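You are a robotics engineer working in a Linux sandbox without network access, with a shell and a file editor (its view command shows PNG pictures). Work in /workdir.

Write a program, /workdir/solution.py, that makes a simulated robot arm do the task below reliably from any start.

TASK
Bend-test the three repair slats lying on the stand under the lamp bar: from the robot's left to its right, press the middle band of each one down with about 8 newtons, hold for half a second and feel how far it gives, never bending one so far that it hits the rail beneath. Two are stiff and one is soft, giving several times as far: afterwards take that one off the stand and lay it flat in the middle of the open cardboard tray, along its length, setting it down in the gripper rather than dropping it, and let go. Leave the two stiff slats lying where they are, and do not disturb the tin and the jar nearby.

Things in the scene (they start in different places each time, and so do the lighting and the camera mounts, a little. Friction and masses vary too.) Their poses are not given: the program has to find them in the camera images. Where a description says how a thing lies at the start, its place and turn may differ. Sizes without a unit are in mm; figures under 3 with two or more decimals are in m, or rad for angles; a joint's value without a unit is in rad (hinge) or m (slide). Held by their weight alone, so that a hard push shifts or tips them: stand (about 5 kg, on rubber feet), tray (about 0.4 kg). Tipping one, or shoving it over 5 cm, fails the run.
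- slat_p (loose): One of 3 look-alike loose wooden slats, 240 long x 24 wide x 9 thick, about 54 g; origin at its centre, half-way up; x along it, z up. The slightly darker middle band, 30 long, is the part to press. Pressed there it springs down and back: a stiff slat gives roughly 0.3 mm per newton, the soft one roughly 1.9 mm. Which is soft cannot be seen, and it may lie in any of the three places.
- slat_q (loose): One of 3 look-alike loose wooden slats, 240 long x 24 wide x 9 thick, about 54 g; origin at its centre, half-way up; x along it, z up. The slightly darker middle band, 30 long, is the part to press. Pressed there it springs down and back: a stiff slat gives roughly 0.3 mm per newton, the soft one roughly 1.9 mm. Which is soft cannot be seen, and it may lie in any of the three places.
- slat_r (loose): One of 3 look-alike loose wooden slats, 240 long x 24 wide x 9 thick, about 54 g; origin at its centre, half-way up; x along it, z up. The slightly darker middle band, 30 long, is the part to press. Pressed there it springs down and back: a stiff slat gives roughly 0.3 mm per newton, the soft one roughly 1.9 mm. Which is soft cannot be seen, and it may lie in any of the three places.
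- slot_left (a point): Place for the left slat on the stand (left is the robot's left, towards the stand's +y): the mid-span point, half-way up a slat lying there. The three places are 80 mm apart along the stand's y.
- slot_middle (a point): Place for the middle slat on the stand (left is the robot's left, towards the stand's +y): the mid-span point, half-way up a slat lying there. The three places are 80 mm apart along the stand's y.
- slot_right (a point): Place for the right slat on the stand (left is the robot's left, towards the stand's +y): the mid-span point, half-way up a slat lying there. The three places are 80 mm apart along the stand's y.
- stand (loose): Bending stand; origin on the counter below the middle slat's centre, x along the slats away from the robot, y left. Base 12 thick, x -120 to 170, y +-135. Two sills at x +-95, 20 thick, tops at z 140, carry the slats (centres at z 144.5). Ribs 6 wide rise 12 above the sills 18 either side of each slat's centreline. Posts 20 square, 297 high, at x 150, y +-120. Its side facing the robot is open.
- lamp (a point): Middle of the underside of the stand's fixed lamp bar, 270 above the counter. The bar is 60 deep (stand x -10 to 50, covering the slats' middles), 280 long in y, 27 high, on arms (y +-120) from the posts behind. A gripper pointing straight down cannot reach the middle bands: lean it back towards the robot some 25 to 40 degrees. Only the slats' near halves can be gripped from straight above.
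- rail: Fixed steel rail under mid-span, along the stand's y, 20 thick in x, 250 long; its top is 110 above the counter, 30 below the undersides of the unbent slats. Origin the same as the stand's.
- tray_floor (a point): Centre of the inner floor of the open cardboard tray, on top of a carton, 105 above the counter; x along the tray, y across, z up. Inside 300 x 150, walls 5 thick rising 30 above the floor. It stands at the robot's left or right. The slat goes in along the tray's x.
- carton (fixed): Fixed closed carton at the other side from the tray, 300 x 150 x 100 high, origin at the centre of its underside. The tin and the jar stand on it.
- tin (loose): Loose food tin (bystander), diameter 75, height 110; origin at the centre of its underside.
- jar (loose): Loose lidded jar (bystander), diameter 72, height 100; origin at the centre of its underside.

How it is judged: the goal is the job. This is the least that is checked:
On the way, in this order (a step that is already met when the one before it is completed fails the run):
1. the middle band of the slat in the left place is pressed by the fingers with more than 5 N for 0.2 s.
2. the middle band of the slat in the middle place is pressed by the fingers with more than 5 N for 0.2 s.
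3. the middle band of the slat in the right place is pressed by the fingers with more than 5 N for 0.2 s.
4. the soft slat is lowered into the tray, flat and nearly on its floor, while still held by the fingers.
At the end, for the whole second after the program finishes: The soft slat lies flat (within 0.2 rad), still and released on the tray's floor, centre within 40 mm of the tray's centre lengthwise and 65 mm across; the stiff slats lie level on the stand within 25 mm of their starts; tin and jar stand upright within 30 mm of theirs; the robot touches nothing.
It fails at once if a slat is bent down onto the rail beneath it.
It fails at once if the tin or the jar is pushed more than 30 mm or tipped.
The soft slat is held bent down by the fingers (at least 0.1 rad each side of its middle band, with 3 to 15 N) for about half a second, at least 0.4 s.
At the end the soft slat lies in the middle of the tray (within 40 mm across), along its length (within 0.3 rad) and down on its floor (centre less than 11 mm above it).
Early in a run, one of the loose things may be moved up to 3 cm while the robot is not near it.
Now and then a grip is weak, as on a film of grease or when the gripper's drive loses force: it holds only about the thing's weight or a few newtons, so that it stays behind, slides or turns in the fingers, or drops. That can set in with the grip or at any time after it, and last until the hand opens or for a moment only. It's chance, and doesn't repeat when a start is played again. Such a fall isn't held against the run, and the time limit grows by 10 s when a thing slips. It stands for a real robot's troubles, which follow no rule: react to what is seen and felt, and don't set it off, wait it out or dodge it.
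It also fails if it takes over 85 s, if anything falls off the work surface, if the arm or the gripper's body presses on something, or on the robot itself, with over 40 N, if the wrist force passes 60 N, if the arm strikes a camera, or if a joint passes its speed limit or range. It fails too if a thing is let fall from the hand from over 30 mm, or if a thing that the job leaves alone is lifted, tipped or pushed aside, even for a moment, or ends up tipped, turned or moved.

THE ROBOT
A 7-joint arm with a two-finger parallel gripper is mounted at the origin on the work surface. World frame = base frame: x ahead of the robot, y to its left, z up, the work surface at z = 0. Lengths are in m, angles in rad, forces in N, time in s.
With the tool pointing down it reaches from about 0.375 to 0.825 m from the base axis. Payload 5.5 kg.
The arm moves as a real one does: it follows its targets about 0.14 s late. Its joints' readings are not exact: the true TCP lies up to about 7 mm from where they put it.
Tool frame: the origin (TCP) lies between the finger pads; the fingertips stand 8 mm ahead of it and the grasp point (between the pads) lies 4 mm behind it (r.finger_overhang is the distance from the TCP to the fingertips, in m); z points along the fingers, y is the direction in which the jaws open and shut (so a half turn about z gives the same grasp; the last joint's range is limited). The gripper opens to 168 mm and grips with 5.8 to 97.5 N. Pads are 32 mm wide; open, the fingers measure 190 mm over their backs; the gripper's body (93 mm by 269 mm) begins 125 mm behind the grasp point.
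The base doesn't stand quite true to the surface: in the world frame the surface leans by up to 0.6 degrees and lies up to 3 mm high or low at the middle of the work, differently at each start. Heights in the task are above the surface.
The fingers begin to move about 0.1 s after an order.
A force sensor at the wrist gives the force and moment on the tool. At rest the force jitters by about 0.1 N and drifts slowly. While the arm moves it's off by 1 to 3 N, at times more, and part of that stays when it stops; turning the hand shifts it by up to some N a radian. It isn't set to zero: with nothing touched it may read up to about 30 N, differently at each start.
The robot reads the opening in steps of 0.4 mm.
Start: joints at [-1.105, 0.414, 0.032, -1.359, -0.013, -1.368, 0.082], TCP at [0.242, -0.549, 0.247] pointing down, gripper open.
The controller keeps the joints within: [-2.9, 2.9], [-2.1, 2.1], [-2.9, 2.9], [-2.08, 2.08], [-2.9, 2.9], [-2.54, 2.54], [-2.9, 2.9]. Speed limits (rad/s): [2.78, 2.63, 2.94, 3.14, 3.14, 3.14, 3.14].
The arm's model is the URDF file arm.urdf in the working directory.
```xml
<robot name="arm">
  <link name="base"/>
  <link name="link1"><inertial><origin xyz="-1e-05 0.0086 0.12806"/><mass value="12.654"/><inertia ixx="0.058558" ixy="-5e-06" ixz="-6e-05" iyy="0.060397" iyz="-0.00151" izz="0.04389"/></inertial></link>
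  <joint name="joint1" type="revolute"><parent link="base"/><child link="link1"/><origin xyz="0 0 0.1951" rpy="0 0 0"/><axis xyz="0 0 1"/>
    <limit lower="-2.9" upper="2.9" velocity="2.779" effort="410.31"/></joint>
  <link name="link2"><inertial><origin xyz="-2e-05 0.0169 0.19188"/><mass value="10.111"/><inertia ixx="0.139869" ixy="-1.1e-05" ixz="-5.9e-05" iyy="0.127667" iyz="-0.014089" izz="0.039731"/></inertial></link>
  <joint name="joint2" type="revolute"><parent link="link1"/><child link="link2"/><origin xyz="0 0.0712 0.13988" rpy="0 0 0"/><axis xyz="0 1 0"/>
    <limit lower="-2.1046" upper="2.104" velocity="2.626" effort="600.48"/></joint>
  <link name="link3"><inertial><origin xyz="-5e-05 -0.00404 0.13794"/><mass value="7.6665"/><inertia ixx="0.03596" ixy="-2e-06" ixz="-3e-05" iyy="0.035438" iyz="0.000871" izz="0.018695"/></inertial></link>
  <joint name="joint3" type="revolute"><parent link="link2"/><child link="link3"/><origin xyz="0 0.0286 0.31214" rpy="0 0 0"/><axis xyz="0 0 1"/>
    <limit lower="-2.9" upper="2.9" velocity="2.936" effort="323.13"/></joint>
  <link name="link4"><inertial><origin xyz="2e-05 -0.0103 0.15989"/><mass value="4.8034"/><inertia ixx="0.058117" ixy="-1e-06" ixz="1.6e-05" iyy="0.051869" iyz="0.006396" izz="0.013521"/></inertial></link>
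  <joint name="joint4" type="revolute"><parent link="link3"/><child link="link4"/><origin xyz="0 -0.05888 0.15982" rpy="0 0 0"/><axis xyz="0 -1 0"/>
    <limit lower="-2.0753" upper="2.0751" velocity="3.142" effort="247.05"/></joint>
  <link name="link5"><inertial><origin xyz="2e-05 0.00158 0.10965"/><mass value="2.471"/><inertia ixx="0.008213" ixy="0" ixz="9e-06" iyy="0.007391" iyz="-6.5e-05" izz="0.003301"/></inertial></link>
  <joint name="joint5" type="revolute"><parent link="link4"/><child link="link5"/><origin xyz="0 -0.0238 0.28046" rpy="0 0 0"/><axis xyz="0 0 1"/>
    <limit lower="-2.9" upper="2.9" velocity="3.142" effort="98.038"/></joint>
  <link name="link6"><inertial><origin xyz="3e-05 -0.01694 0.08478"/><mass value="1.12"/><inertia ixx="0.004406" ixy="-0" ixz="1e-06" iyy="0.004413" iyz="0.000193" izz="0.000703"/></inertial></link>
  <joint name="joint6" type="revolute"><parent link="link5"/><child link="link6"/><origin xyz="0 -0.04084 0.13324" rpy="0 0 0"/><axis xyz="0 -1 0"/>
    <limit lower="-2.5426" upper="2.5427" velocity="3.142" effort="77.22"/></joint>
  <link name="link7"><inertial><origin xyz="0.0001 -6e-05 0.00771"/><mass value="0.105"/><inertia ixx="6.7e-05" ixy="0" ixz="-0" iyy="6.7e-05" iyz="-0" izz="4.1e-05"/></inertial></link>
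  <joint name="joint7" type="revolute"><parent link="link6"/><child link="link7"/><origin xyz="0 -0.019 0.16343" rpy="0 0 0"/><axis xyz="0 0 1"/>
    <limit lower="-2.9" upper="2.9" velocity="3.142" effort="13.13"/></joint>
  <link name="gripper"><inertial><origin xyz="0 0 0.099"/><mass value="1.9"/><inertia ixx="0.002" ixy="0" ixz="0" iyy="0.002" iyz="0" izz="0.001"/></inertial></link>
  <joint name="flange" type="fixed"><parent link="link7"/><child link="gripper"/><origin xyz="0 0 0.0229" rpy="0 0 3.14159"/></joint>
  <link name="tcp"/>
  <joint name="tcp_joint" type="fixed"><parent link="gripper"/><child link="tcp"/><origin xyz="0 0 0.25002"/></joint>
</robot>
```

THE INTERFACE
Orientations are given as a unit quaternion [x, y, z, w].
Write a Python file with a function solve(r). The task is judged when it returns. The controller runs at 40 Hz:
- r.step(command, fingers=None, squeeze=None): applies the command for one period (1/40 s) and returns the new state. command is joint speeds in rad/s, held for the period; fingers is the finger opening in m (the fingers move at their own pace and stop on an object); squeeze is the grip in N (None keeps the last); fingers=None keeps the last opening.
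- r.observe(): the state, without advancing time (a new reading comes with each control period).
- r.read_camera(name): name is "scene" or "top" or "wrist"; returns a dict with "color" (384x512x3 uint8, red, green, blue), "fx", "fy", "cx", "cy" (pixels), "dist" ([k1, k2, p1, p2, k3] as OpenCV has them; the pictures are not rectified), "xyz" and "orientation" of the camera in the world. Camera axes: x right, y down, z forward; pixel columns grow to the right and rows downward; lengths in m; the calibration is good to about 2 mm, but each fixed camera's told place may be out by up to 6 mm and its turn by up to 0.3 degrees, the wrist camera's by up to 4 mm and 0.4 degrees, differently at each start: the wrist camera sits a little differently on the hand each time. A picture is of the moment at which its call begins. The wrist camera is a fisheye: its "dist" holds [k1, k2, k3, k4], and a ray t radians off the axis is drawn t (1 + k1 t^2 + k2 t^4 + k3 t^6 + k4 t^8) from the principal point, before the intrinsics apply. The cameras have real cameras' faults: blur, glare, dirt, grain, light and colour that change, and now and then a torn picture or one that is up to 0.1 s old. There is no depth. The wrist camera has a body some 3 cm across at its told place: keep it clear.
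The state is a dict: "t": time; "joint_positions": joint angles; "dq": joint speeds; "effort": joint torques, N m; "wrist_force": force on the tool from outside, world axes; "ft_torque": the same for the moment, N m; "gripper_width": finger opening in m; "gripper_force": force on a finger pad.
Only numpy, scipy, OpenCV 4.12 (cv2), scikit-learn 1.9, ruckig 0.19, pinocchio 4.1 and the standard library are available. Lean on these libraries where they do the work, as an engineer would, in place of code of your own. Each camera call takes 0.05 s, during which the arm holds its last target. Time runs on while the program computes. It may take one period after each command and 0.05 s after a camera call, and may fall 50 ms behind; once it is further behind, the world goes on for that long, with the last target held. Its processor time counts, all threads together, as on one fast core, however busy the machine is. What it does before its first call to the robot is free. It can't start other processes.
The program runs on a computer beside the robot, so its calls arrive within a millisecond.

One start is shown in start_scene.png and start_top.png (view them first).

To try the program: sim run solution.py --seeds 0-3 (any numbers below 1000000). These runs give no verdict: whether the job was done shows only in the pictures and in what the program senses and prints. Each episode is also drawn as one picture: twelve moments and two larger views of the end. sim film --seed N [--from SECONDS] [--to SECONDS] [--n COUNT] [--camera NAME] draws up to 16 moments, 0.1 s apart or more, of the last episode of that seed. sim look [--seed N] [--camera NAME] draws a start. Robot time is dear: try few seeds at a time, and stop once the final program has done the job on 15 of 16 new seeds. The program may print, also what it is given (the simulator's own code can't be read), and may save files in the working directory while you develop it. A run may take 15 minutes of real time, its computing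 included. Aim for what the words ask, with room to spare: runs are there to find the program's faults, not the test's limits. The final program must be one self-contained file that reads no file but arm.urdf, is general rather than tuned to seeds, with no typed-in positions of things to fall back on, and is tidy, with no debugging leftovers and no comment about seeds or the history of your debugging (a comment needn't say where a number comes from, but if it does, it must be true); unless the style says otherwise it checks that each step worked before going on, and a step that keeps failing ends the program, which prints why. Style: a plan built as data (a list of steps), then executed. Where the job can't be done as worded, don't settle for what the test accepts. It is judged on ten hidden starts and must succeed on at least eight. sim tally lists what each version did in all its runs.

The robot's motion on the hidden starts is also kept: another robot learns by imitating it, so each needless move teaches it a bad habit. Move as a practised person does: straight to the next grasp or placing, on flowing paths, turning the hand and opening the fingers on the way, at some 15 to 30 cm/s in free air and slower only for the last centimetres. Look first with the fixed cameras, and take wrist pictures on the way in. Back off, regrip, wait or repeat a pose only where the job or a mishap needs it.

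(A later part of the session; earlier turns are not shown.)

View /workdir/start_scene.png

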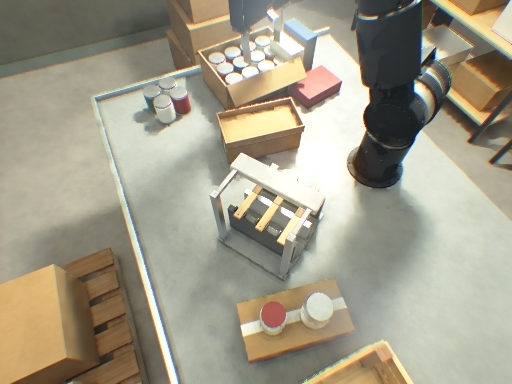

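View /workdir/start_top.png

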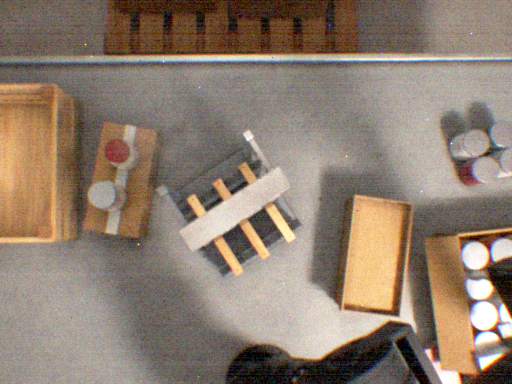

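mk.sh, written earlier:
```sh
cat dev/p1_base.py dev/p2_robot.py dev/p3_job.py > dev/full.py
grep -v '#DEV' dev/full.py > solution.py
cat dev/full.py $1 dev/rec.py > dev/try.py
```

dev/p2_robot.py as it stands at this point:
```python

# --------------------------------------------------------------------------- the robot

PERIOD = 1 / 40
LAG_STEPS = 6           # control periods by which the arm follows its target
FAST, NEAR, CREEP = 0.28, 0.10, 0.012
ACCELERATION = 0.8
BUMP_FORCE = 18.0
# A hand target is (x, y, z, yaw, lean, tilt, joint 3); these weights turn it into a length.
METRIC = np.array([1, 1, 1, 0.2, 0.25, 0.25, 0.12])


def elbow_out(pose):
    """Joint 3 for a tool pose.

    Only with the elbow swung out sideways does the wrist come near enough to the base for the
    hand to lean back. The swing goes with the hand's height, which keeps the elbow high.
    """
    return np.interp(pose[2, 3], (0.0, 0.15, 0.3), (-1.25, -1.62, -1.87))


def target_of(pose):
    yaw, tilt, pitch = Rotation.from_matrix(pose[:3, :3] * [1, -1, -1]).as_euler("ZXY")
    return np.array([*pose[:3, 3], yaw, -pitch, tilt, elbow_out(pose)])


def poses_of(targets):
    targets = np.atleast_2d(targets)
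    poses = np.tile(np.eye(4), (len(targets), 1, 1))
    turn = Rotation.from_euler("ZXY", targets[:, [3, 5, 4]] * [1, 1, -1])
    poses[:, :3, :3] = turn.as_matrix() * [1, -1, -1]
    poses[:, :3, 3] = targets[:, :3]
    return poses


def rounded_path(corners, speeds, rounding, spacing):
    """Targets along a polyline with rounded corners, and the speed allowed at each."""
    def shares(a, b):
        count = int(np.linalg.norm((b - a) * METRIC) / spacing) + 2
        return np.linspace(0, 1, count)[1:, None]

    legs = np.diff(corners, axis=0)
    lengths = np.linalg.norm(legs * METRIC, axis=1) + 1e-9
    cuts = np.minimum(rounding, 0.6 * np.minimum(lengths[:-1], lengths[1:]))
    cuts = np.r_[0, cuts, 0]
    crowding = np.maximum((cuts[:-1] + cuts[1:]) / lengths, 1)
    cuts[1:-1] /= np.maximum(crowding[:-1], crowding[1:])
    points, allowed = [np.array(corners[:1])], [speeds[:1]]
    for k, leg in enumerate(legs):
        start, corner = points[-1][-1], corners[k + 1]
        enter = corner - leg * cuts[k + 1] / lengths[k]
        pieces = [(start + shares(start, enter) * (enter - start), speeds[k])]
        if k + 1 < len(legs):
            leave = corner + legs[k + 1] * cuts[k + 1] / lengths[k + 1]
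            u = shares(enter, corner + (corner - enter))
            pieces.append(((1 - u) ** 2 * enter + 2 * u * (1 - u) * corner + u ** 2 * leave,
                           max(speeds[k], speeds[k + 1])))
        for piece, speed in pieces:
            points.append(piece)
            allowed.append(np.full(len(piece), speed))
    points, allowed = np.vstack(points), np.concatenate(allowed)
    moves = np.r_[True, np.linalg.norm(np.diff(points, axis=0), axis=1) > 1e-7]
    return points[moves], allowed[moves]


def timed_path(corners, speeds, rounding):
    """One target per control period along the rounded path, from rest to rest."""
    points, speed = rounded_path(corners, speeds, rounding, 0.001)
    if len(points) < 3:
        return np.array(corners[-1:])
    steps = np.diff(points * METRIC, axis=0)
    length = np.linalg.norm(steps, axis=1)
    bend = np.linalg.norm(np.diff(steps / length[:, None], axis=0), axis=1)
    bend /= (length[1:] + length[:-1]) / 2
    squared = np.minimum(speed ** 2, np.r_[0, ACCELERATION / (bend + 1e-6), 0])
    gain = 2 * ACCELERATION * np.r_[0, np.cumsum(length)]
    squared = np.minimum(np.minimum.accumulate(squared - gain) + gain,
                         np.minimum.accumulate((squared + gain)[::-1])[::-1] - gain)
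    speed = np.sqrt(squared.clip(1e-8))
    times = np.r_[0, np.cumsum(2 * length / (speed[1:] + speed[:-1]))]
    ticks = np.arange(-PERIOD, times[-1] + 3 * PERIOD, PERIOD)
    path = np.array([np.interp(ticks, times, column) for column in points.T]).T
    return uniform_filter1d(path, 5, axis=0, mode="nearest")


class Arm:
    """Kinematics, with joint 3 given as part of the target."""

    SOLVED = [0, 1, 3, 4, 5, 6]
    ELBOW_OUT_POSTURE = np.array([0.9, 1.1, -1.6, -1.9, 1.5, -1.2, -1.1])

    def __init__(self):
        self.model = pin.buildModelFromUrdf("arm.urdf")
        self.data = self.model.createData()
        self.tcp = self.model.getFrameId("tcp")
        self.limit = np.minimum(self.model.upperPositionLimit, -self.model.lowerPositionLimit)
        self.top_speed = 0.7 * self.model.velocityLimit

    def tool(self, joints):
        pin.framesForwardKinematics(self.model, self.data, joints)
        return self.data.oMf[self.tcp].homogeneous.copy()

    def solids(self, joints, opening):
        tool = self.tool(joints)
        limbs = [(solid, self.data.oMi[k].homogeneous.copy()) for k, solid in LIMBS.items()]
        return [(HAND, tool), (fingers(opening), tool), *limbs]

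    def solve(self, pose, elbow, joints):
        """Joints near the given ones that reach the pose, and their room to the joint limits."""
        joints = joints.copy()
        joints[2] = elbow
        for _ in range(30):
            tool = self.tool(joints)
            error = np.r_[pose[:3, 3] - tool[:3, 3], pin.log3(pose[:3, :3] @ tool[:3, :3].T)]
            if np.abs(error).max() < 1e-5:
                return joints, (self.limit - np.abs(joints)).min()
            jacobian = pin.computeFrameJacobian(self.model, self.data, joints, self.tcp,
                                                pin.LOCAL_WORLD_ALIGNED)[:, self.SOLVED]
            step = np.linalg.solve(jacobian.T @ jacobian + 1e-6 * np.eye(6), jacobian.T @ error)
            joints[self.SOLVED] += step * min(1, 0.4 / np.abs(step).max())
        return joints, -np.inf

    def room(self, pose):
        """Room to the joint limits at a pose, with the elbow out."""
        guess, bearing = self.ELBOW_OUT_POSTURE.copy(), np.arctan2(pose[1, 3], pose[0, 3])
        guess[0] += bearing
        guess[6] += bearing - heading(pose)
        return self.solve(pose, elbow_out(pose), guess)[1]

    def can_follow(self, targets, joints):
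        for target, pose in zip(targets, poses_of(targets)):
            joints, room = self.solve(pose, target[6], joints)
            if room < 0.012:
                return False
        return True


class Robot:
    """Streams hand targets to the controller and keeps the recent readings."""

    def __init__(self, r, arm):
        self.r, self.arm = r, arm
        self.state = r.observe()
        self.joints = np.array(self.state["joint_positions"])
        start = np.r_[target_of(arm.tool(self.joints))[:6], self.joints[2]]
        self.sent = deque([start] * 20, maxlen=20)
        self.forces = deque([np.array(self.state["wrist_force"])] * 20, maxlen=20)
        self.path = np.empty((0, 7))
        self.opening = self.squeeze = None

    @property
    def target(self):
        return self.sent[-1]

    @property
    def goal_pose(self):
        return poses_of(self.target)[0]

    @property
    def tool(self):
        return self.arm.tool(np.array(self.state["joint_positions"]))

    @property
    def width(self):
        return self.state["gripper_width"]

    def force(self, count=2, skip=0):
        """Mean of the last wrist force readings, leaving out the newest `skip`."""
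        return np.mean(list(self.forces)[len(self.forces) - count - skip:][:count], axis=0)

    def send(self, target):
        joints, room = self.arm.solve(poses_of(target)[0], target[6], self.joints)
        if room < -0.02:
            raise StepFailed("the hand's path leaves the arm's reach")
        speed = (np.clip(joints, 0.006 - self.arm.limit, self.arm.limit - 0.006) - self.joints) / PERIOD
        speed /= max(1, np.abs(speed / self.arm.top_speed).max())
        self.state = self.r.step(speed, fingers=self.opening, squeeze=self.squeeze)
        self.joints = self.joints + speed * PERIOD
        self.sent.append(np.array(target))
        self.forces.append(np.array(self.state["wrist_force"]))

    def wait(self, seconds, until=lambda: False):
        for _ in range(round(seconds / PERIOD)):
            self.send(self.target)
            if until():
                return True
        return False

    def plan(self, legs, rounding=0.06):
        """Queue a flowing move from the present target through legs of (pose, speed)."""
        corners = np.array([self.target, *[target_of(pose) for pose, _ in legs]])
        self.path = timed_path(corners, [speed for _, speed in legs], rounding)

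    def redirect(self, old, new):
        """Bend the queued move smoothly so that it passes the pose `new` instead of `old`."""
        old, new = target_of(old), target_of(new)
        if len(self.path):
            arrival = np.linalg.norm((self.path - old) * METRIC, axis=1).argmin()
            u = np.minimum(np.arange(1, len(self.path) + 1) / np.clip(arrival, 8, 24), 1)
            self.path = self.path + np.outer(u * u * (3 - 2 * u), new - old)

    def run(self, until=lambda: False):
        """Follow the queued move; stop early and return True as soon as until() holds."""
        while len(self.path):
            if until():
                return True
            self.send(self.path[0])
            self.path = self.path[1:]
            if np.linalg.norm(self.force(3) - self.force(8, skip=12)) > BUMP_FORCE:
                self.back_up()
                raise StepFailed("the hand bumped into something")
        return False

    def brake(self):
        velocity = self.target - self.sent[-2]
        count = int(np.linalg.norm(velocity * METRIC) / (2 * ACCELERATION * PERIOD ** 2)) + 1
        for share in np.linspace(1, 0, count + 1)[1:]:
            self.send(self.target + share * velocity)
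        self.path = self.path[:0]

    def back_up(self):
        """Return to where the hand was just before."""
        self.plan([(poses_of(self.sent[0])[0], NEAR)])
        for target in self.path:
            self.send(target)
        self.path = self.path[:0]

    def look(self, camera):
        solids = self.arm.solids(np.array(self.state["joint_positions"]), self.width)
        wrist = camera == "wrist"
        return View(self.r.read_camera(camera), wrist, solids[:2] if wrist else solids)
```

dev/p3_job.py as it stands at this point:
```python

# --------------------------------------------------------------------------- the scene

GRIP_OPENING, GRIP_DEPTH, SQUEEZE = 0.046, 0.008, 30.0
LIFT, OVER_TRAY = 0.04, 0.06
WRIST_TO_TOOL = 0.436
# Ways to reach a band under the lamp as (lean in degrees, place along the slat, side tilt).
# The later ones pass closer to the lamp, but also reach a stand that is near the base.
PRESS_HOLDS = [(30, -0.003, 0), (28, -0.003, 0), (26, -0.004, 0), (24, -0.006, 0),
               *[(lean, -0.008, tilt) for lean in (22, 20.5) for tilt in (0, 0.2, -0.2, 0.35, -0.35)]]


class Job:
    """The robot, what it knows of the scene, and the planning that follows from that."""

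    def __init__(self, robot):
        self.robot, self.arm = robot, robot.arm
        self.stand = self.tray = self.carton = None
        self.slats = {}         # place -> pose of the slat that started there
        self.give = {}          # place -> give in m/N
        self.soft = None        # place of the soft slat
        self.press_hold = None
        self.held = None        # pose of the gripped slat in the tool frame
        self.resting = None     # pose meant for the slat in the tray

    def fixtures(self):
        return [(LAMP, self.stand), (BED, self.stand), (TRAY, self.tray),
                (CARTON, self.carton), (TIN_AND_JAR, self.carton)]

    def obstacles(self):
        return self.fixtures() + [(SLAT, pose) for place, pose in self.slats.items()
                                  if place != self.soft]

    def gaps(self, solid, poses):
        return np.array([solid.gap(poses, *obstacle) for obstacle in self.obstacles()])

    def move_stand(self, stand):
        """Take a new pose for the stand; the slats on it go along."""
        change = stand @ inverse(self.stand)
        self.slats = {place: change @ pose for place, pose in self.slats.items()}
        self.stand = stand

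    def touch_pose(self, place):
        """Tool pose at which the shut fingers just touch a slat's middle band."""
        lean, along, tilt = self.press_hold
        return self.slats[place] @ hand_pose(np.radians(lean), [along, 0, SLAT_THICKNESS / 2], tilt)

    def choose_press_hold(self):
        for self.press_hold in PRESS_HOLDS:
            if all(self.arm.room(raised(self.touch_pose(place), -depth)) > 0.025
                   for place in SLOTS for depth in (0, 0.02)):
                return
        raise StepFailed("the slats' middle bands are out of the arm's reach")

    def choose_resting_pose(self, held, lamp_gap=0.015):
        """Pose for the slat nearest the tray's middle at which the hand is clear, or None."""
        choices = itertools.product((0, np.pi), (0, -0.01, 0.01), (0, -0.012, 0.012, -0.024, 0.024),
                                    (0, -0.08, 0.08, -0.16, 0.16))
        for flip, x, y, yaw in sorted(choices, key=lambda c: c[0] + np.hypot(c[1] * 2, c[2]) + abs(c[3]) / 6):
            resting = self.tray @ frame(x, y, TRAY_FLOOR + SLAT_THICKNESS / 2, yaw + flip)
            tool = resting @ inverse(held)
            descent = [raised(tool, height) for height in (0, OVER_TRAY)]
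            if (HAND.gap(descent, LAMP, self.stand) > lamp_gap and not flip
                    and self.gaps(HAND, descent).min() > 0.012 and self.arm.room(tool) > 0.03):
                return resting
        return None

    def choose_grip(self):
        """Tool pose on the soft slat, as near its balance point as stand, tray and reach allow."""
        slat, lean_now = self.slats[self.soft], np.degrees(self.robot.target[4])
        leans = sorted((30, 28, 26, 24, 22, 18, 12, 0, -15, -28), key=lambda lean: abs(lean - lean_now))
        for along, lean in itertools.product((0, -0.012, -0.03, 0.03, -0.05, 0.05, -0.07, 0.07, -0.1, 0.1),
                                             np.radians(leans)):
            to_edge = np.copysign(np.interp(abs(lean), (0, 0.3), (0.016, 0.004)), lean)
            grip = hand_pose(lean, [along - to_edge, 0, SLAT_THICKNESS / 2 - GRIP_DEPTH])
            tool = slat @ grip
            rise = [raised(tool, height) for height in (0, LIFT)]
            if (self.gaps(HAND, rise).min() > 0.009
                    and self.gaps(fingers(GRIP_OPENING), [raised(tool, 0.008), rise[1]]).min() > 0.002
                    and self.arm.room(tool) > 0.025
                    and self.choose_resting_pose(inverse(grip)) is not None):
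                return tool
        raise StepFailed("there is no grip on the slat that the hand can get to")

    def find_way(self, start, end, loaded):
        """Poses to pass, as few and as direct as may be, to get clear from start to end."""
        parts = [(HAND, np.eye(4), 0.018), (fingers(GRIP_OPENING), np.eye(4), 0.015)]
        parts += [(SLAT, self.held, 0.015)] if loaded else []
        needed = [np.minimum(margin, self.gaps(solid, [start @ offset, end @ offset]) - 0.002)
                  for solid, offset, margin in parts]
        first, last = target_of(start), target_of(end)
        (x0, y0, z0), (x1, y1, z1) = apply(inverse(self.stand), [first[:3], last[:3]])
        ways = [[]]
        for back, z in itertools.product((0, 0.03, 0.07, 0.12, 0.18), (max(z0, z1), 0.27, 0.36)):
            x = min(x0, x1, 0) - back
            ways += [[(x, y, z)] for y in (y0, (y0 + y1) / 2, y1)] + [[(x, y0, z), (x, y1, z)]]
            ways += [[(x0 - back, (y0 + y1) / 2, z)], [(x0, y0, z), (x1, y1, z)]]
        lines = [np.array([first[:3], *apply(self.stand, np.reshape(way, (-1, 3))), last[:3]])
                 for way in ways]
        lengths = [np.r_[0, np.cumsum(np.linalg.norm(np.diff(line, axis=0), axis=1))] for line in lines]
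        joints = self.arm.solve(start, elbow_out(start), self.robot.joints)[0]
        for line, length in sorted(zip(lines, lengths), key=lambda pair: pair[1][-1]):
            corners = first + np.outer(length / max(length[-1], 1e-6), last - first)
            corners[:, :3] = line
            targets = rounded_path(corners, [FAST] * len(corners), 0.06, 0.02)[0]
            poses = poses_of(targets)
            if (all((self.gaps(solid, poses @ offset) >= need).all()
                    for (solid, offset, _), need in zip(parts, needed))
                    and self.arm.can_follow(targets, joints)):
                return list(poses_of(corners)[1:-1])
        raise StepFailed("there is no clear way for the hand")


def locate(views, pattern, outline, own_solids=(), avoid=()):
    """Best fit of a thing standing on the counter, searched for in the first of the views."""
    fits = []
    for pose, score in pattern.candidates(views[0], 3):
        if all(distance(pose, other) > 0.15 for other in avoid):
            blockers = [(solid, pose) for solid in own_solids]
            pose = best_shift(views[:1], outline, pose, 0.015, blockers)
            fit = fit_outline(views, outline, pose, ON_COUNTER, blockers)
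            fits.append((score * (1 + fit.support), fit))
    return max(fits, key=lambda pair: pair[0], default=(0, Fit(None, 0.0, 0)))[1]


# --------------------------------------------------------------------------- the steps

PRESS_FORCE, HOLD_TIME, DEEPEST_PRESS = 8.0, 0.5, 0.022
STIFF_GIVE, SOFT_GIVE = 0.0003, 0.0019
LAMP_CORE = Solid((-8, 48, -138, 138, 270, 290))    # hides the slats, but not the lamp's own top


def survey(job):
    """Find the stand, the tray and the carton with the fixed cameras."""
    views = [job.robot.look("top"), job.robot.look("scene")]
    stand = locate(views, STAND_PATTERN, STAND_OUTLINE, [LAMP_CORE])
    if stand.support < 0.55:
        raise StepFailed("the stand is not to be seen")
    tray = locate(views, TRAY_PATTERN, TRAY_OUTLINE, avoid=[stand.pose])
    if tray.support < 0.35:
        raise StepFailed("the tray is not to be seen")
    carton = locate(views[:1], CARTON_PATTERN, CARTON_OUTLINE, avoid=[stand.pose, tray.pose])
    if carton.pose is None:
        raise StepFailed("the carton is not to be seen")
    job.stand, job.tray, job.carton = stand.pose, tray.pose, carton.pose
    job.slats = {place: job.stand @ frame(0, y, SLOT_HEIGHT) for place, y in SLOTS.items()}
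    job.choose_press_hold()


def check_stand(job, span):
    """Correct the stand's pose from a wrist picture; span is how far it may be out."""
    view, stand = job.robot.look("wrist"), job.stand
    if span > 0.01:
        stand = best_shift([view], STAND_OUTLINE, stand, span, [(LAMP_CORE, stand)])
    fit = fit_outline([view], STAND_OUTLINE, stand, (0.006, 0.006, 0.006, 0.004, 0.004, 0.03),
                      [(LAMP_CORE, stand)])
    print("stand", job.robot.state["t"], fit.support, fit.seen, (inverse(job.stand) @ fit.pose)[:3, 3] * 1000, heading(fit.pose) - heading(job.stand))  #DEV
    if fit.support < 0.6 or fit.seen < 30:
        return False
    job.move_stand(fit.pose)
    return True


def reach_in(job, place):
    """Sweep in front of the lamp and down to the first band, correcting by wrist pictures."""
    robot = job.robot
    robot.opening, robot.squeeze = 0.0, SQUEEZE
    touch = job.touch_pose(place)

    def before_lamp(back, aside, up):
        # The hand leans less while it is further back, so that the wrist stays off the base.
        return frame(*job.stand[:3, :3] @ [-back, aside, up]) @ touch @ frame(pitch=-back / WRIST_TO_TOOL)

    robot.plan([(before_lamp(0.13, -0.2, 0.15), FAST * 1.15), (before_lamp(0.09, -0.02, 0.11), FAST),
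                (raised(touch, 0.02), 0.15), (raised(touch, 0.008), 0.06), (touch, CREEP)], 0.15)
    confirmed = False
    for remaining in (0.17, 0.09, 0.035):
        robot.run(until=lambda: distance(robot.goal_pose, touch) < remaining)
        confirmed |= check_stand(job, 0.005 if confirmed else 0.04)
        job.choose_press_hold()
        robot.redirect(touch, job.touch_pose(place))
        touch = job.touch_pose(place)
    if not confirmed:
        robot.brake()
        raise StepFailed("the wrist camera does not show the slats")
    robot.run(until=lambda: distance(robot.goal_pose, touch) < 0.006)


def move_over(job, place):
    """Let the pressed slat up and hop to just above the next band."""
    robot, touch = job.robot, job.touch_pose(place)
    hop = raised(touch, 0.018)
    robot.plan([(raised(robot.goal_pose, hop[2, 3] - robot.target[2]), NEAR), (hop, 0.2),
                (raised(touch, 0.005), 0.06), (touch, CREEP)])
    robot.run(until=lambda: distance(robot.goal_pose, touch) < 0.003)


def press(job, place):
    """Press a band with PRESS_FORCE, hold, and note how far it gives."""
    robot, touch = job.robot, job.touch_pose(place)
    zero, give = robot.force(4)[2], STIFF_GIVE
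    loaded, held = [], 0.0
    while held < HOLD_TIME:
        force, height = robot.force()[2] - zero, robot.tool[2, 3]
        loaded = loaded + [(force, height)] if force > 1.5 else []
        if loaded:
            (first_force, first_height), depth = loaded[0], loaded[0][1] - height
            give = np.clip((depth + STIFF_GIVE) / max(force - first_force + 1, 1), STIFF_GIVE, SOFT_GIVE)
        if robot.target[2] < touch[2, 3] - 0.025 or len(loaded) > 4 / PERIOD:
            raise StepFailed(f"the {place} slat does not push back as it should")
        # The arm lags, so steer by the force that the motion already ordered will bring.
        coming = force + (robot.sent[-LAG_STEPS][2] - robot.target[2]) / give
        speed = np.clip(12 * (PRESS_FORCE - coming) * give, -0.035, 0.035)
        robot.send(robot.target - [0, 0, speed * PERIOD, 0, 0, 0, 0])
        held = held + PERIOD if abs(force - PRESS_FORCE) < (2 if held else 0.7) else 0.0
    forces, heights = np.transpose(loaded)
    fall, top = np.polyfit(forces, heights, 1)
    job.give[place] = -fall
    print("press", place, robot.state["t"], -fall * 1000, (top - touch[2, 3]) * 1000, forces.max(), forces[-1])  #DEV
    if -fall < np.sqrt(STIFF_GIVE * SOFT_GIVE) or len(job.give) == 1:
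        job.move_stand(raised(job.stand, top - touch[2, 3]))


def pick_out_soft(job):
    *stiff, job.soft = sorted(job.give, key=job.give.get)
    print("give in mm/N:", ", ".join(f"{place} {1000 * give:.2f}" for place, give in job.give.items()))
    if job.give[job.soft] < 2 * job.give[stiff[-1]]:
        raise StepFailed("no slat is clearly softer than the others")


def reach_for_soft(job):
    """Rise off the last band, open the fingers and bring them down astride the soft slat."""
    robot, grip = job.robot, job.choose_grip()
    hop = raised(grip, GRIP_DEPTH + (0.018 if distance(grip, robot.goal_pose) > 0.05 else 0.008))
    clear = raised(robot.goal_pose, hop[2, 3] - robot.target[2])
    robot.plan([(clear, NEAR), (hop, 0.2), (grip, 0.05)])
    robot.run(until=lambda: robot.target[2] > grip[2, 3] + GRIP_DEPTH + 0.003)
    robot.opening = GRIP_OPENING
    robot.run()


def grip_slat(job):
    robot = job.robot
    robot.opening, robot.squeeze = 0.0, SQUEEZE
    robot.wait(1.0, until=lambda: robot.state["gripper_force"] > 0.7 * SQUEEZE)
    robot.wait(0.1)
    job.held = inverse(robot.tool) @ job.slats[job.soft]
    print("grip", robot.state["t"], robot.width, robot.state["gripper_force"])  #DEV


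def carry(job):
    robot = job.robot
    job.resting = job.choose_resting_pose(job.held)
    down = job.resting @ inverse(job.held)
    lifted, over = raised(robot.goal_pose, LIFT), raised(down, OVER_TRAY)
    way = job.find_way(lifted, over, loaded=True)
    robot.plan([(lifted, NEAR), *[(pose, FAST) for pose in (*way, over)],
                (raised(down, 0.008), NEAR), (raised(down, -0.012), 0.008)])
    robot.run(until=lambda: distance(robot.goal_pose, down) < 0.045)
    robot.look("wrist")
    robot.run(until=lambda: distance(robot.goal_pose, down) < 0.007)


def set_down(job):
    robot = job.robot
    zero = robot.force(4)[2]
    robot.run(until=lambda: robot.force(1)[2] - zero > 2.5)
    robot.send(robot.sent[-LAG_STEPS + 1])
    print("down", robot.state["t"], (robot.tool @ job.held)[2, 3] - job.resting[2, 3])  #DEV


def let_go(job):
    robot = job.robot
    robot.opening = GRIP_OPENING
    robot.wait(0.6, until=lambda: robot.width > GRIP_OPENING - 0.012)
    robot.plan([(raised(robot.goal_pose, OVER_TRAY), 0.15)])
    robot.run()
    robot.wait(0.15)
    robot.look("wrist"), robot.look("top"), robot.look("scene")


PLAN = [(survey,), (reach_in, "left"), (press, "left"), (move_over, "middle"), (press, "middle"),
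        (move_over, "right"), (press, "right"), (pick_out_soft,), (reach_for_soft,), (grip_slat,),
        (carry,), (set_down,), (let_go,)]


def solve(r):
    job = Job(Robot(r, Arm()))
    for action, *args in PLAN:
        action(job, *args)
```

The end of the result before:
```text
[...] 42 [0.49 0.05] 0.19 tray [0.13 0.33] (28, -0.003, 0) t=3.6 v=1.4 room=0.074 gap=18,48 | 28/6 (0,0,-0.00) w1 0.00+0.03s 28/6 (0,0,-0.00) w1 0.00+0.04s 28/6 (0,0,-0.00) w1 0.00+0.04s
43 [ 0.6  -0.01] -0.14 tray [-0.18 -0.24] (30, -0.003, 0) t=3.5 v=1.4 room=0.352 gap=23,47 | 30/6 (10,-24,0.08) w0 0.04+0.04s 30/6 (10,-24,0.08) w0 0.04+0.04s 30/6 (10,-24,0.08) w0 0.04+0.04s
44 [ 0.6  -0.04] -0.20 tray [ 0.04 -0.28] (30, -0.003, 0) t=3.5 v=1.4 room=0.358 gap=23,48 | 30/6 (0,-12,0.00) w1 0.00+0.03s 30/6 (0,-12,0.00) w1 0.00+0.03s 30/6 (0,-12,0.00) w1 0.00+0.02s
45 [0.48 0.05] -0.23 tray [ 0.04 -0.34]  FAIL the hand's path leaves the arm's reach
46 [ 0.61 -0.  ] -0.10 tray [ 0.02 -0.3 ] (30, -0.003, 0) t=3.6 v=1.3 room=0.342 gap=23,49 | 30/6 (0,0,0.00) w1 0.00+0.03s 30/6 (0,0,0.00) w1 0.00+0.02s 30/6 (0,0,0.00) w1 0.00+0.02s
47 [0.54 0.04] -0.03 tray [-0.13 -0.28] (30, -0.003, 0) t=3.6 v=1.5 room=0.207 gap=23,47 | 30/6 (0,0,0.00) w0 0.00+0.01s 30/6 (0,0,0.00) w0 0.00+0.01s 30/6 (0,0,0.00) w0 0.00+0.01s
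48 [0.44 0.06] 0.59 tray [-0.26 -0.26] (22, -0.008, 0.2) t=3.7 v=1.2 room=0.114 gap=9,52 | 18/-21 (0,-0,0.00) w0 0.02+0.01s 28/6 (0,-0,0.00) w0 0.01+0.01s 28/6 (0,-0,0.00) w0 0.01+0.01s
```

```bash
cd /workdir; python3 - <<'E'
s=open('dev/p2_robot.py').read()
s=s.replace('''        for target, pose in zip(targets, poses_of(targets)):
            joints, room = self.solve(pose, target[6], joints)
            if room < 0.012:
                return False
        return True
''','''        """Whether a path keeps within the joint limits and away from singular postures."""
        strides = np.linalg.norm(np.diff(targets * METRIC, axis=0), axis=1)
        for target, pose, stride in zip(targets[1:], poses_of(targets[1:]), strides):
            before = joints
            joints, room = self.solve(pose, target[6], joints)
            if room < 0.012 or np.abs(joints - before).max() > 0.003 + 8 * stride:
                return False
        return True
''')
open('dev/p2_robot.py','w').write(s)
s=open('dev/p3_job.py').read()
a=s.index("    def before_lamp");b=s.index("    confirmed = False")
s=s[:a]+'''    # The hand leans less while it is further back, so that the wrist keeps off the base.
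    for upright in (1, 1.4, 1.8, 2.4):
        sweep, dive = (frame(*job.stand[:3, :3] @ [-back, aside, up]) @ touch
                       @ frame(pitch=-upright * back / WRIST_TO_TOOL)
                       for back, aside, up in ((0.13, -0.2, 0.15), (0.09, -0.02, 0.11)))
        robot.plan([(sweep, FAST * 1.15), (dive, FAST), (raised(touch, 0.02), 0.15),
                    (raised(touch, 0.008), 0.06), (touch, CREEP)], rounding=0.15)
        if job.arm.can_follow(robot.path[::3], robot.joints):
            break
    else:
        raise StepFailed("the arm has no way to the stand")
'''+s[b:]
a=s.index("    def choose_resting_pose");b=s.index("            to_edge =")
s=s[:a]+'''    def choose_resting_pose(self, held, leeway=True):
        """Pose for the slat, nearest the tray's middle, at which the hand is clear; or None."""
        choices = itertools.product((0, -0.01, 0.01), (0, -0.01, 0.01, -0.02, 0.02),
                                    (0, -0.08, 0.08, -0.16, 0.16)) if leeway else [(0, 0, 0)]
        for x, y, yaw in sorted(choices, key=lambda c: np.hypot(2 * c[0], c[1]) + abs(c[2]) / 6):
            resting = self.tray @ frame(x, y, TRAY_FLOOR + SLAT_THICKNESS / 2, yaw)
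            tool = resting @ inverse(held)
            descent = [raised(tool, height) for height in (0, OVER_TRAY)]
            if (HAND.gap(descent, LAMP, self.stand) > 0.018 and self.arm.room(tool) > 0.03
                    and self.gaps(HAND, descent).min() > 0.012):
                return resting
        return None

    def choose_grip(self):
        """Tool pose on the soft slat, as near its balance point as stand, tray and reach allow."""
        slat, lean_now = self.slats[self.soft], self.robot.target[4]
        choices = itertools.product((0, -0.012, -0.03, 0.03, -0.05, 0.05, -0.07, 0.07, -0.1, 0.1),
                                    np.radians([30, 28, 26, 24, 22, 18, 12, 0, -15, -28]), (False, True))
        for along, lean, leeway in sorted(
                choices, key=lambda c: abs(c[0]) + 0.02 * abs(c[1] - lean_now) + 0.02 * c[2]):
'''+s[b:]
s=s.replace("self.choose_resting_pose(inverse(grip)) is","self.choose_resting_pose(inverse(grip), leeway) is")
open('dev/p3_job.py','w').write(s)
E
sh dev/mk.sh; for k in 1 2 3 4; do OMP_NUM_THREADS=1 python3 dev/t_plan.py $k | grep -v '30/6 (-\?0,-\?0,-\?0.00) w0.*30/6 (-\?0,-\?0,-\?0.00) w0.*30/6'; done
```

```text
3 [0.5  0.04] 0.30 tray [-0.02  0.33] (28, -0.003, 0) t=3.6 v=1.3 room=0.093 gap=18,46 | 28/6 (0,0,0.00) w0 0.00+0.01s 28/6 (0,0,0.00) w0 0.00+0.01s 28/6 (0,0,0.00) w0 0.00+0.01s
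7 [ 0.5  -0.03] 0.13 tray [-0.07  0.35] (28, -0.003, 0) t=3.4 v=1.3 room=0.084 gap=18,47 | 28/6 (0,0,-0.00) w0 0.00+0.01s 28/6 (0,0,-0.00) w0 0.00+0.01s 28/6 (0,0,-0.00) w0 0.00+0.01s
17 [ 0.56 -0.03] 0.00 tray [-0.23 -0.26] (30, -0.003, 0) t=3.4 v=1.3 room=0.194 gap=23,48 | 24/-5 (0,0,0.00) w0 0.01+0.01s 24/-5 (0,0,0.00) w0 0.01+0.01s 24/-5 (0,0,0.00) w0 0.02+0.01s
18 [0.48 0.01] -0.21 tray [ 0.06 -0.26] (26, -0.004, 0) t=3.5 v=1.5 room=0.194 gap=15,48 | 28/6 (0,-20,0.08) w1 0.02+0.03s 28/6 (0,-20,0.08) w1 0.02+0.03s 26/-5 (-10,-20,-0.00) w1 0.04+0.03s
20 [ 0.5  -0.05] 0.04 tray [-0.15 -0.26] (28, -0.003, 0) t=3.3 v=1.3 room=0.094 gap=18,47 | 28/6 (0,0,0.00) w0 0.00+0.01s 28/6 (0,0,0.00) w0 0.00+0.01s 28/6 (0,0,0.00) w0 0.00+0.01s
25 [0.61 0.08] -0.11 tray [ 0.05 -0.47] (30, -0.003, 0) t=3.8 v=1.4 room=0.422 gap=23,49 | 30/6 (0,0,0.00) w1 0.00+0.01s 30/6 (0,0,0.00) w1 0.00+0.01s 30/6 (0,0,0.00) w1 0.00+0.01s
26 [0.5  0.15] 0.23 tray [-0.04 -0.42] (30, -0.003, 0) t=3.9 v=1.5 room=0.149 gap=23,43 | FAIL there is no grip on the slat that the hand can get to
27 [0.45 0.01] -0.17 tray [-0.03 -0.35] (22, -0.008, 0) t=3.5 v=1.4 room=0.171 gap=9,52 | FAIL there is no clear way for the hand
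28 [0.52 0.05] 0.52 tray [0.08 0.36] (30, -0.003, 0) t=3.7 v=1.2 room=0.075 gap=23,49 | 30/6 (0,-0,0.00) w1 0.00+0.01s 30/6 (0,-0,0.00) w2 0.00+0.05s 30/6 (0,-0,0.00) w1 0.00+0.02s
31 [0.6  0.04] 0.20 tray [-0.22 -0.23] (30, -0.003, 0) t=3.7 v=1.2 room=0.283 gap=23,48 | 28/6 (0,0,0.00) w0 0.00+0.01s 28/6 (0,0,0.00) w0 0.00+0.01s 28/6 (0,0,0.00) w0 0.00+0.01s
33 [ 0.45 -0.07] 0.32 tray [-0.19 -0.23] (22, -0.008, 0) t=3.3 v=1.4 room=0.076 gap=9,52 | 22/-4 (0,0,0.00) w0 0.01+0.01s 28/6 (0,0,0.00) w0 0.01+0.01s 28/6 (0,0,0.00) w0 0.01+0.01s
35 [0.46 0.1 ] 0.19 tray [0.07 0.26] (26, -0.004, 0) t=3.7 v=1.9 room=0.097 gap=15,49 | 28/6 (0,20,-0.08) w1 0.02+0.02s 26/-5 (-10,20,0.00) w1 0.04+0.03s 28/6 (0,20,-0.08) w1 0.02+0.03s
42 [0.49 0.05] 0.19 tray [0.13 0.33] (28, -0.003, 0) t=3.6 v=1.4 room=0.074 gap=18,48 | 28/6 (0,0,-0.00) w1 0.00+0.03s 28/6 (0,0,-0.00) w1 0.00+0.04s 28/6 (0,0,-0.00) w1 0.00+0.05s
43 [ 0.6  -0.01] -0.14 tray [-0.18 -0.24] (30, -0.003, 0) t=3.5 v=1.4 room=0.352 gap=23,47 | 22/-4 (0,0,0.00) w0 0.02+0.01s 22/-4 (0,0,0.00) w0 0.02+0.01s 22/-4 (0,0,0.00) w0 0.02+0.01s
44 [ 0.6  -0.04] -0.20 tray [ 0.04 -0.28] (30, -0.003, 0) t=3.5 v=1.4 room=0.358 gap=23,48 | 30/6 (0,-10,0.00) w1 0.02+0.03s 30/6 (0,-10,0.00) w1 0.02+0.03s 30/6 (0,-10,0.00) w1 0.02+0.02s
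45 [0.48 0.05] -0.23 tray [ 0.04 -0.34] (26, -0.004, 0) t=3.6 v=1.6 room=0.223 gap=15,50 | 28/6 (-0,0,0.00) w1 0.00+0.01s 28/6 (-0,0,0.00) w1 0.00+0.01s 24/-5 (-0,0,0.00) w1 0.01+0.01s
46 [ 0.61 -0.  ] -0.10 tray [ 0.02 -0.3 ] (30, -0.003, 0) t=3.6 v=1.3 room=0.342 gap=23,49 | 30/6 (0,0,0.00) w1 0.00+0.03s 30/6 (0,0,0.00) w1 0.00+0.02s 30/6 (0,0,0.00) w1 0.00+0.02s
48 [0.44 0.06] 0.59 tray [-0.26 -0.26] (22, -0.008, 0.2) t=3.7 v=1.2 room=0.114 gap=9,52 | 18/-21 (0,-0,0.00) w0 0.03+0.01s 28/6 (0,-0,0.00) w0 0.01+0.01s 28/6 (0,-0,0.00) w0 0.01+0.01s
2 [0.56 0.08] 0.13 tray [-0.1  -0.35] (30, -0.003, 0) t=3.7 v=1.4 room=0.231 gap=23,47 | 30/-24 (0,0,0.00) w0 0.02+0.01s 30/6 (0,0,0.00) w0 0.00+0.01s 30/6 (0,0,0.00) w0 0.00+0.01s
3 [0.48 0.03] 0.30 tray [0.01 0.34] (26, -0.004, 0) t=3.5 v=1.3 room=0.067 gap=15,49 | 24/-5 (0,0,0.00) w0 0.01+0.01s 28/6 (0,0,0.00) w1 0.00+0.01s 28/6 (0,0,0.00) w1 0.00+0.02s
17 [ 0.56 -0.05] 0.00 tray [-0.23 -0.24] (30, -0.003, 0) t=3.4 v=1.3 room=0.190 gap=23,48 | 24/-5 (0,0,0.00) w0 0.01+0.01s 24/-5 (0,0,0.00) w0 0.01+0.01s 24/-5 (0,0,0.00) w0 0.01+0.01s
18 [0.5  0.02] -0.21 tray [ 0.04 -0.27] (28, -0.003, 0) t=3.6 v=1.5 room=0.207 gap=18,47 | 30/-6 (0,0,-0.00) w1 0.01+0.05s 30/-6 (0,0,-0.00) w1 0.01+0.02s 28/6 (0,-20,-0.00) w1 0.02+0.02s
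25 [0.61 0.06] -0.11 tray [ 0.04 -0.45] (30, -0.003, 0) t=3.7 v=1.4 room=0.411 gap=23,47 | 30/6 (0,0,0.00) w1 0.00+0.02s 30/6 (0,0,0.00) w1 0.00+0.01s 30/6 (0,0,0.00) w1 0.00+0.01s
26 [0.53 0.15] 0.23 tray [-0.07 -0.41] (30, -0.003, 0) t=3.9 v=1.6 room=0.206 gap=23,42 | FAIL there is no grip on the slat that the hand can get to
27 [0.46 0.05] -0.17 tray [-0.03 -0.39] (22, -0.008, 0) t=3.6 v=1.5 room=0.219 gap=9,53 | FAIL there is no clear way for the hand
28 [0.51 0.05] 0.52 tray [0.09 0.36] (28, -0.003, 0) t=3.7 v=1.2 room=0.087 gap=18,46 | 28/6 (0,-0,0.00) w1 0.00+0.01s 28/6 (0,-0,0.00) w1 0.00+0.02s 28/6 (0,-0,0.00) w1 0.00+0.02s
31 [0.6  0.01] 0.20 tray [-0.22 -0.2 ] (30, -0.003, 0) t=3.6 v=1.2 room=0.271 gap=23,47 | 28/6 (0,0,0.00) w0 0.00+0.01s 28/6 (0,0,0.00) w0 0.00+0.01s 28/6 (0,0,0.00) w0 0.00+0.01s
33 [ 0.45 -0.07] 0.32 tray [-0.18 -0.22] (22, -0.008, 0) t=3.3 v=1.4 room=0.069 gap=9,53 | 22/-4 (0,0,0.00) w0 0.01+0.01s 28/6 (0,0,0.00) w0 0.01+0.01s 28/6 (0,0,0.00) w0 0.01+0.01s
35 [0.48 0.11] 0.19 tray [0.05 0.25] (28, -0.003, 0) t=3.8 v=1.4 room=0.111 gap=18,47 | 28/-6 (-10,0,-0.16) w1 0.05+0.02s 28/-6 (-10,0,-0.16) w1 0.04+0.03s 28/-6 (-10,0,-0.16) w1 0.05+0.03s
42 [0.45 0.06] 0.19 tray [0.16 0.31] (24, -0.006, 0) t=3.6 v=1.5 room=0.078 gap=12,50 | 24/-5 (0,0,-0.00) w1 0.01+0.03s 24/-5 (0,0,-0.00) w1 0.01+0.05s 28/6 (0,0,-0.00) w1 0.01+0.04s
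43 [0.57 0.02] -0.14 tray [-0.14 -0.26] (30, -0.003, 0) t=3.6 v=1.5 room=0.293 gap=23,48 | 22/-4 (0,0,0.00) w0 0.02+0.01s 22/-4 (0,0,0.00) w0 0.01+0.01s 22/-4 (0,0,0.00) w0 0.01+0.01s
44 [ 0.59 -0.05] -0.20 tray [ 0.05 -0.26] (30, -0.003, 0) t=3.4 v=1.4 room=0.327 gap=23,49 | 30/6 (0,-20,0.08) w1 0.02+0.03s 30/6 (0,-20,0.08) w1 0.02+0.03s 30/6 (0,-20,0.08) w1 0.02+0.03s
45 [0.49 0.06] -0.23 tray [ 0.04 -0.36] (28, -0.003, 0) t=3.7 v=1.7 room=0.231 gap=18,48 | 28/6 (-0,0,0.00) w1 0.00+0.01s 28/6 (-0,0,0.00) w1 0.00+0.01s 28/6 (-0,0,0.00) w1 0.00+0.01s
46 [0.6 0. ] -0.10 tray [ 0.02 -0.31] (30, -0.003, 0) t=3.6 v=1.3 room=0.335 gap=23,49 | 30/6 (0,0,0.00) w1 0.00+0.03s 30/6 (0,0,0.00) w1 0.00+0.02s 30/6 (0,0,0.00) w1 0.00+0.02s
48 [0.45 0.03] 0.59 tray [-0.26 -0.23] (22, -0.008, 0) t=3.6 v=1.3 room=0.072 gap=9,52 | 22/-4 (0,-0,0.00) w0 0.01+0.01s 28/6 (0,-0,0.00) w0 0.01+0.01s 28/6 (0,-0,0.00) w0 0.01+0.01s
3 [0.49 0.03] 0.30 tray [-0.01  0.34] (28, -0.003, 0) t=3.6 v=1.3 room=0.059 gap=18,48 | 28/6 (0,0,0.00) w0 0.00+0.01s 28/6 (0,0,0.00) w0 0.00+0.01s 28/6 (0,0,0.00) w1 0.00+0.02s
17 [ 0.54 -0.04] 0.00 tray [-0.21 -0.25] (30, -0.003, 0) t=3.4 v=1.3 room=0.152 gap=23,48 | 24/-5 (0,0,0.00) w0 0.02+0.01s 24/-5 (0,0,0.00) w0 0.01+0.01s 24/-5 (0,0,0.00) w0 0.01+0.01s
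18 [0.5  0.02] -0.21 tray [ 0.05 -0.27] (28, -0.003, 0) t=3.6 v=1.5 room=0.193 gap=18,48 | 28/6 (0,-20,-0.00) w1 0.02+0.03s 28/6 (0,-20,-0.00) w1 0.02+0.02s 28/6 (0,-20,-0.00) w1 0.02+0.02s
25 [0.6  0.05] -0.11 tray [ 0.05 -0.44] (30, -0.003, 0) t=3.7 v=1.4 room=0.378 gap=23,48 | 30/6 (0,0,0.00) w1 0.00+0.01s 30/6 (0,0,0.00) w1 0.00+0.01s 30/6 (0,0,0.00) w1 0.00+0.01s
26 [0.52 0.13] 0.23 tray [-0.05 -0.39] (30, -0.003, 0) t=3.8 v=1.5 room=0.166 gap=23,40 | FAIL there is no grip on the slat that the hand can get to
27 [0.48 0.02] -0.17 tray [-0.06 -0.37] (26, -0.004, 0) t=3.6 v=1.5 room=0.176 gap=15,50 | 28/6 (0,0,0.00) w0 0.00+0.01s 28/6 (0,0,0.00) w0 0.00+0.01s 26/-5 (0,0,0.00) w0 0.01+0.01s
28 [0.5  0.03] 0.52 tray [0.1  0.37] (28, -0.003, 0) t=3.6 v=1.2 room=0.082 gap=18,48 | 28/6 (0,-0,0.00) w1 0.00+0.01s 28/6 (0,-0,0.00) w2 0.00+0.05s 28/6 (0,-0,0.00) w1 0.00+0.02s
31 [0.61 0.03] 0.20 tray [-0.23 -0.22] (30, -0.003, 0) t=3.7 v=1.2 room=0.292 gap=23,47 | 28/6 (0,0,0.00) w0 0.00+0.01s 28/6 (0,0,0.00) w0 0.00+0.01s 28/6 (0,0,0.00) w0 0.00+0.01s
33 [ 0.48 -0.09] 0.32 tray [-0.21 -0.2 ] (26, -0.004, 0) t=3.3 v=1.4 room=0.081 gap=15,47 | 28/6 (0,0,0.00) w0 0.00+0.01s 28/6 (0,0,0.00) w0 0.00+0.01s 28/6 (0,0,0.00) w0 0.00+0.01s
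35 [0.48 0.12] 0.19 tray [0.05 0.25] (28, -0.003, 0) t=3.8 v=1.4 room=0.121 gap=18,48 | 30/6 (-10,10,-0.16) w1 0.03+0.01s 30/6 (-10,10,-0.16) w1 0.03+0.02s 30/6 (-10,10,-0.16) w1 0.03+0.02s
39 [0.56 0.02] -0.14 tray [ 0.01 -0.3 ] (30, -0.003, 0) t=3.6 v=1.5 room=0.262 gap=23,48 | 30/6 (-0,0,-0.00) w1 0.00+0.01s 30/6 (-0,0,-0.00) w1 0.00+0.01s 30/6 (-0,0,-0.00) w0 0.00+0.01s
42 [0.49 0.08] 0.19 tray [0.12 0.31] (30, -0.003, 0) t=3.7 v=1.7 room=0.067 gap=23,48 | 30/6 (0,0,-0.00) w1 0.00+0.03s 30/6 (0,0,-0.00) w1 0.00+0.03s 30/6 (0,0,-0.00) w1 0.00+0.04s
43 [0.58 0.01] -0.14 tray [-0.15 -0.25] (30, -0.003, 0) t=3.6 v=1.4 room=0.302 gap=23,48 | 22/-4 (0,0,0.00) w0 0.02+0.01s 22/-4 (0,0,0.00) w0 0.02+0.01s 22/-4 (0,0,0.00) w0 0.02+0.01s
44 [ 0.62 -0.05] -0.20 tray [ 0.03 -0.27] (30, -0.003, 0) t=3.5 v=1.3 room=0.387 gap=23,47 | 30/-6 (0,0,0.00) w1 0.01+0.02s 30/-6 (0,0,0.00) w1 0.01+0.01s 30/-6 (0,0,0.00) w1 0.01+0.01s
45 [0.48 0.06] -0.23 tray [ 0.05 -0.35] (26, -0.004, 0) t=3.7 v=1.7 room=0.230 gap=15,50 | 28/6 (-0,0,0.00) w1 0.00+0.01s 28/6 (-0,0,0.00) w1 0.00+0.01s 24/-5 (-0,0,0.00) w1 0.01+0.01s
46 [0.61 0.03] -0.10 tray [ 0.01 -0.33] (30, -0.003, 0) t=3.6 v=1.3 room=0.378 gap=23,49 | 30/6 (0,0,0.00) w1 0.00+0.01s 30/6 (0,0,0.00) w1 0.00+0.01s 30/6 (0,0,0.00) w1 0.00+0.01s
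48 [0.46 0.04] 0.59 tray [-0.26 -0.23] (22, -0.008, 0) t=3.6 v=1.3 room=0.076 gap=9,51 | 22/-4 (0,-0,0.00) w0 0.01+0.01s 28/6 (0,-0,0.00) w0 0.01+0.01s 28/6 (0,-0,0.00) w0 0.01+0.01s
3 [0.5  0.03] 0.30 tray [-0.02  0.34] (28, -0.003, 0) t=3.6 v=1.3 room=0.088 gap=18,46 | 28/6 (0,0,0.00) w0 0.00+0.01s 28/6 (0,0,0.00) w0 0.00+0.01s 28/6 (0,0,0.00) w0 0.00+0.01s
17 [ 0.54 -0.03] 0.00 tray [-0.22 -0.26] (30, -0.003, 0) t=3.4 v=1.3 room=0.161 gap=23,49 | 24/-5 (0,0,0.00) w0 0.01+0.01s 24/-5 (0,0,0.00) w0 0.01+0.01s 24/-5 (0,0,0.00) w0 0.01+0.01s
18 [0.5  0.02] -0.21 tray [ 0.04 -0.27] (28, -0.003, 0) t=3.6 v=1.5 room=0.208 gap=18,48 | 30/-6 (0,0,-0.00) w1 0.01+0.06s 30/-6 (0,0,-0.00) w1 0.01+0.05s 28/6 (0,-20,-0.00) w1 0.02+0.02s
25 [0.62 0.04] -0.11 tray [ 0.04 -0.44] (30, -0.003, 0) t=3.7 v=1.4 room=0.400 gap=23,48 | 30/6 (0,0,0.00) w1 0.00+0.01s 30/6 (0,0,0.00) w1 0.00+0.01s 30/6 (0,0,0.00) w1 0.00+0.01s
26 [0.53 0.14] 0.23 tray [-0.06 -0.4 ] (30, -0.003, 0) t=3.8 v=1.5 room=0.195 gap=23,41 | FAIL there is no grip on the slat that the hand can get to
27 [0.48 0.02] -0.17 tray [-0.06 -0.37] (26, -0.004, 0) t=3.6 v=1.5 room=0.171 gap=15,50 | 28/6 (0,0,0.00) w1 0.00+0.01s 28/6 (0,0,0.00) w0 0.00+0.01s 24/-5 (0,0,0.00) w0 0.01+0.01s
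28 [0.5  0.03] 0.52 tray [0.1  0.37] (28, -0.003, 0) t=3.6 v=1.3 room=0.066 gap=18,47 | 28/6 (0,-0,0.00) w1 0.00+0.02s 28/6 (0,-0,0.00) w2 0.00+0.05s 28/6 (0,-0,0.00) w2 0.00+0.07s
31 [0.62 0.03] 0.20 tray [-0.23 -0.21] (30, -0.003, 0) t=3.7 v=1.2 room=0.303 gap=23,49 | 28/6 (0,0,0.00) w0 0.00+0.01s 28/6 (0,0,0.00) w0 0.00+0.01s 28/6 (0,0,0.00) w0 0.00+0.01s
33 [ 0.45 -0.08] 0.32 tray [-0.18 -0.22] (22, -0.008, 0) t=3.3 v=1.4 room=0.070 gap=9,52 | 22/-4 (0,0,0.00) w0 0.01+0.01s 28/6 (0,0,0.00) w0 0.01+0.01s 28/6 (0,0,0.00) w0 0.01+0.01s
35 [0.47 0.08] 0.19 tray [0.07 0.28] (26, -0.004, 0) t=3.6 v=1.5 room=0.090 gap=15,49 | 28/6 (0,10,0.00) w1 0.02+0.02s 26/-5 (0,10,0.00) w1 0.04+0.03s 28/6 (0,10,0.00) w1 0.02+0.03s
42 [0.46 0.07] 0.19 tray [0.15 0.3 ] (26, -0.004, 0) t=3.6 v=1.5 room=0.085 gap=15,48 | 28/6 (0,0,-0.00) w1 0.00+0.03s 26/-5 (0,0,-0.00) w1 0.01+0.04s 28/6 (0,0,-0.00) w1 0.00+0.04s
43 [0.59 0.01] -0.14 tray [-0.17 -0.26] (30, -0.003, 0) t=3.6 v=1.4 room=0.338 gap=23,48 | 22/-4 (0,0,0.00) w0 0.02+0.01s 22/-4 (0,0,0.00) w0 0.02+0.01s 22/-4 (0,0,0.00) w0 0.02+0.01s
44 [ 0.59 -0.04] -0.20 tray [ 0.06 -0.27] (30, -0.003, 0) t=3.5 v=1.4 room=0.325 gap=23,48 | 30/6 (0,-20,0.00) w1 0.02+0.03s 30/6 (0,-20,0.00) w1 0.02+0.02s 30/6 (0,-20,0.00) w1 0.02+0.02s
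45 [0.45 0.06] -0.23 tray [ 0.07 -0.34] (22, -0.008, 0) t=3.6 v=1.6 room=0.235 gap=9,52 | FAIL there is no clear way for the hand
46 [0.61 0.  ] -0.10 tray [ 0.01 -0.31] (30, -0.003, 0) t=3.6 v=1.3 room=0.353 gap=23,48 | 30/6 (0,0,0.00) w1 0.00+0.03s 30/6 (0,0,0.00) w1 0.00+0.02s 30/6 (0,0,0.00) w1 0.00+0.02s
48 [0.45 0.06] 0.59 tray [-0.27 -0.25] (22, -0.008, 0) t=3.6 v=1.3 room=0.075 gap=9,52 | 22/-4 (0,-0,0.00) w0 0.01+0.01s 28/6 (0,-0,0.00) w0 0.01+0.01s 28/6 (0,-0,0.00) w0 0.01+0.01s
```

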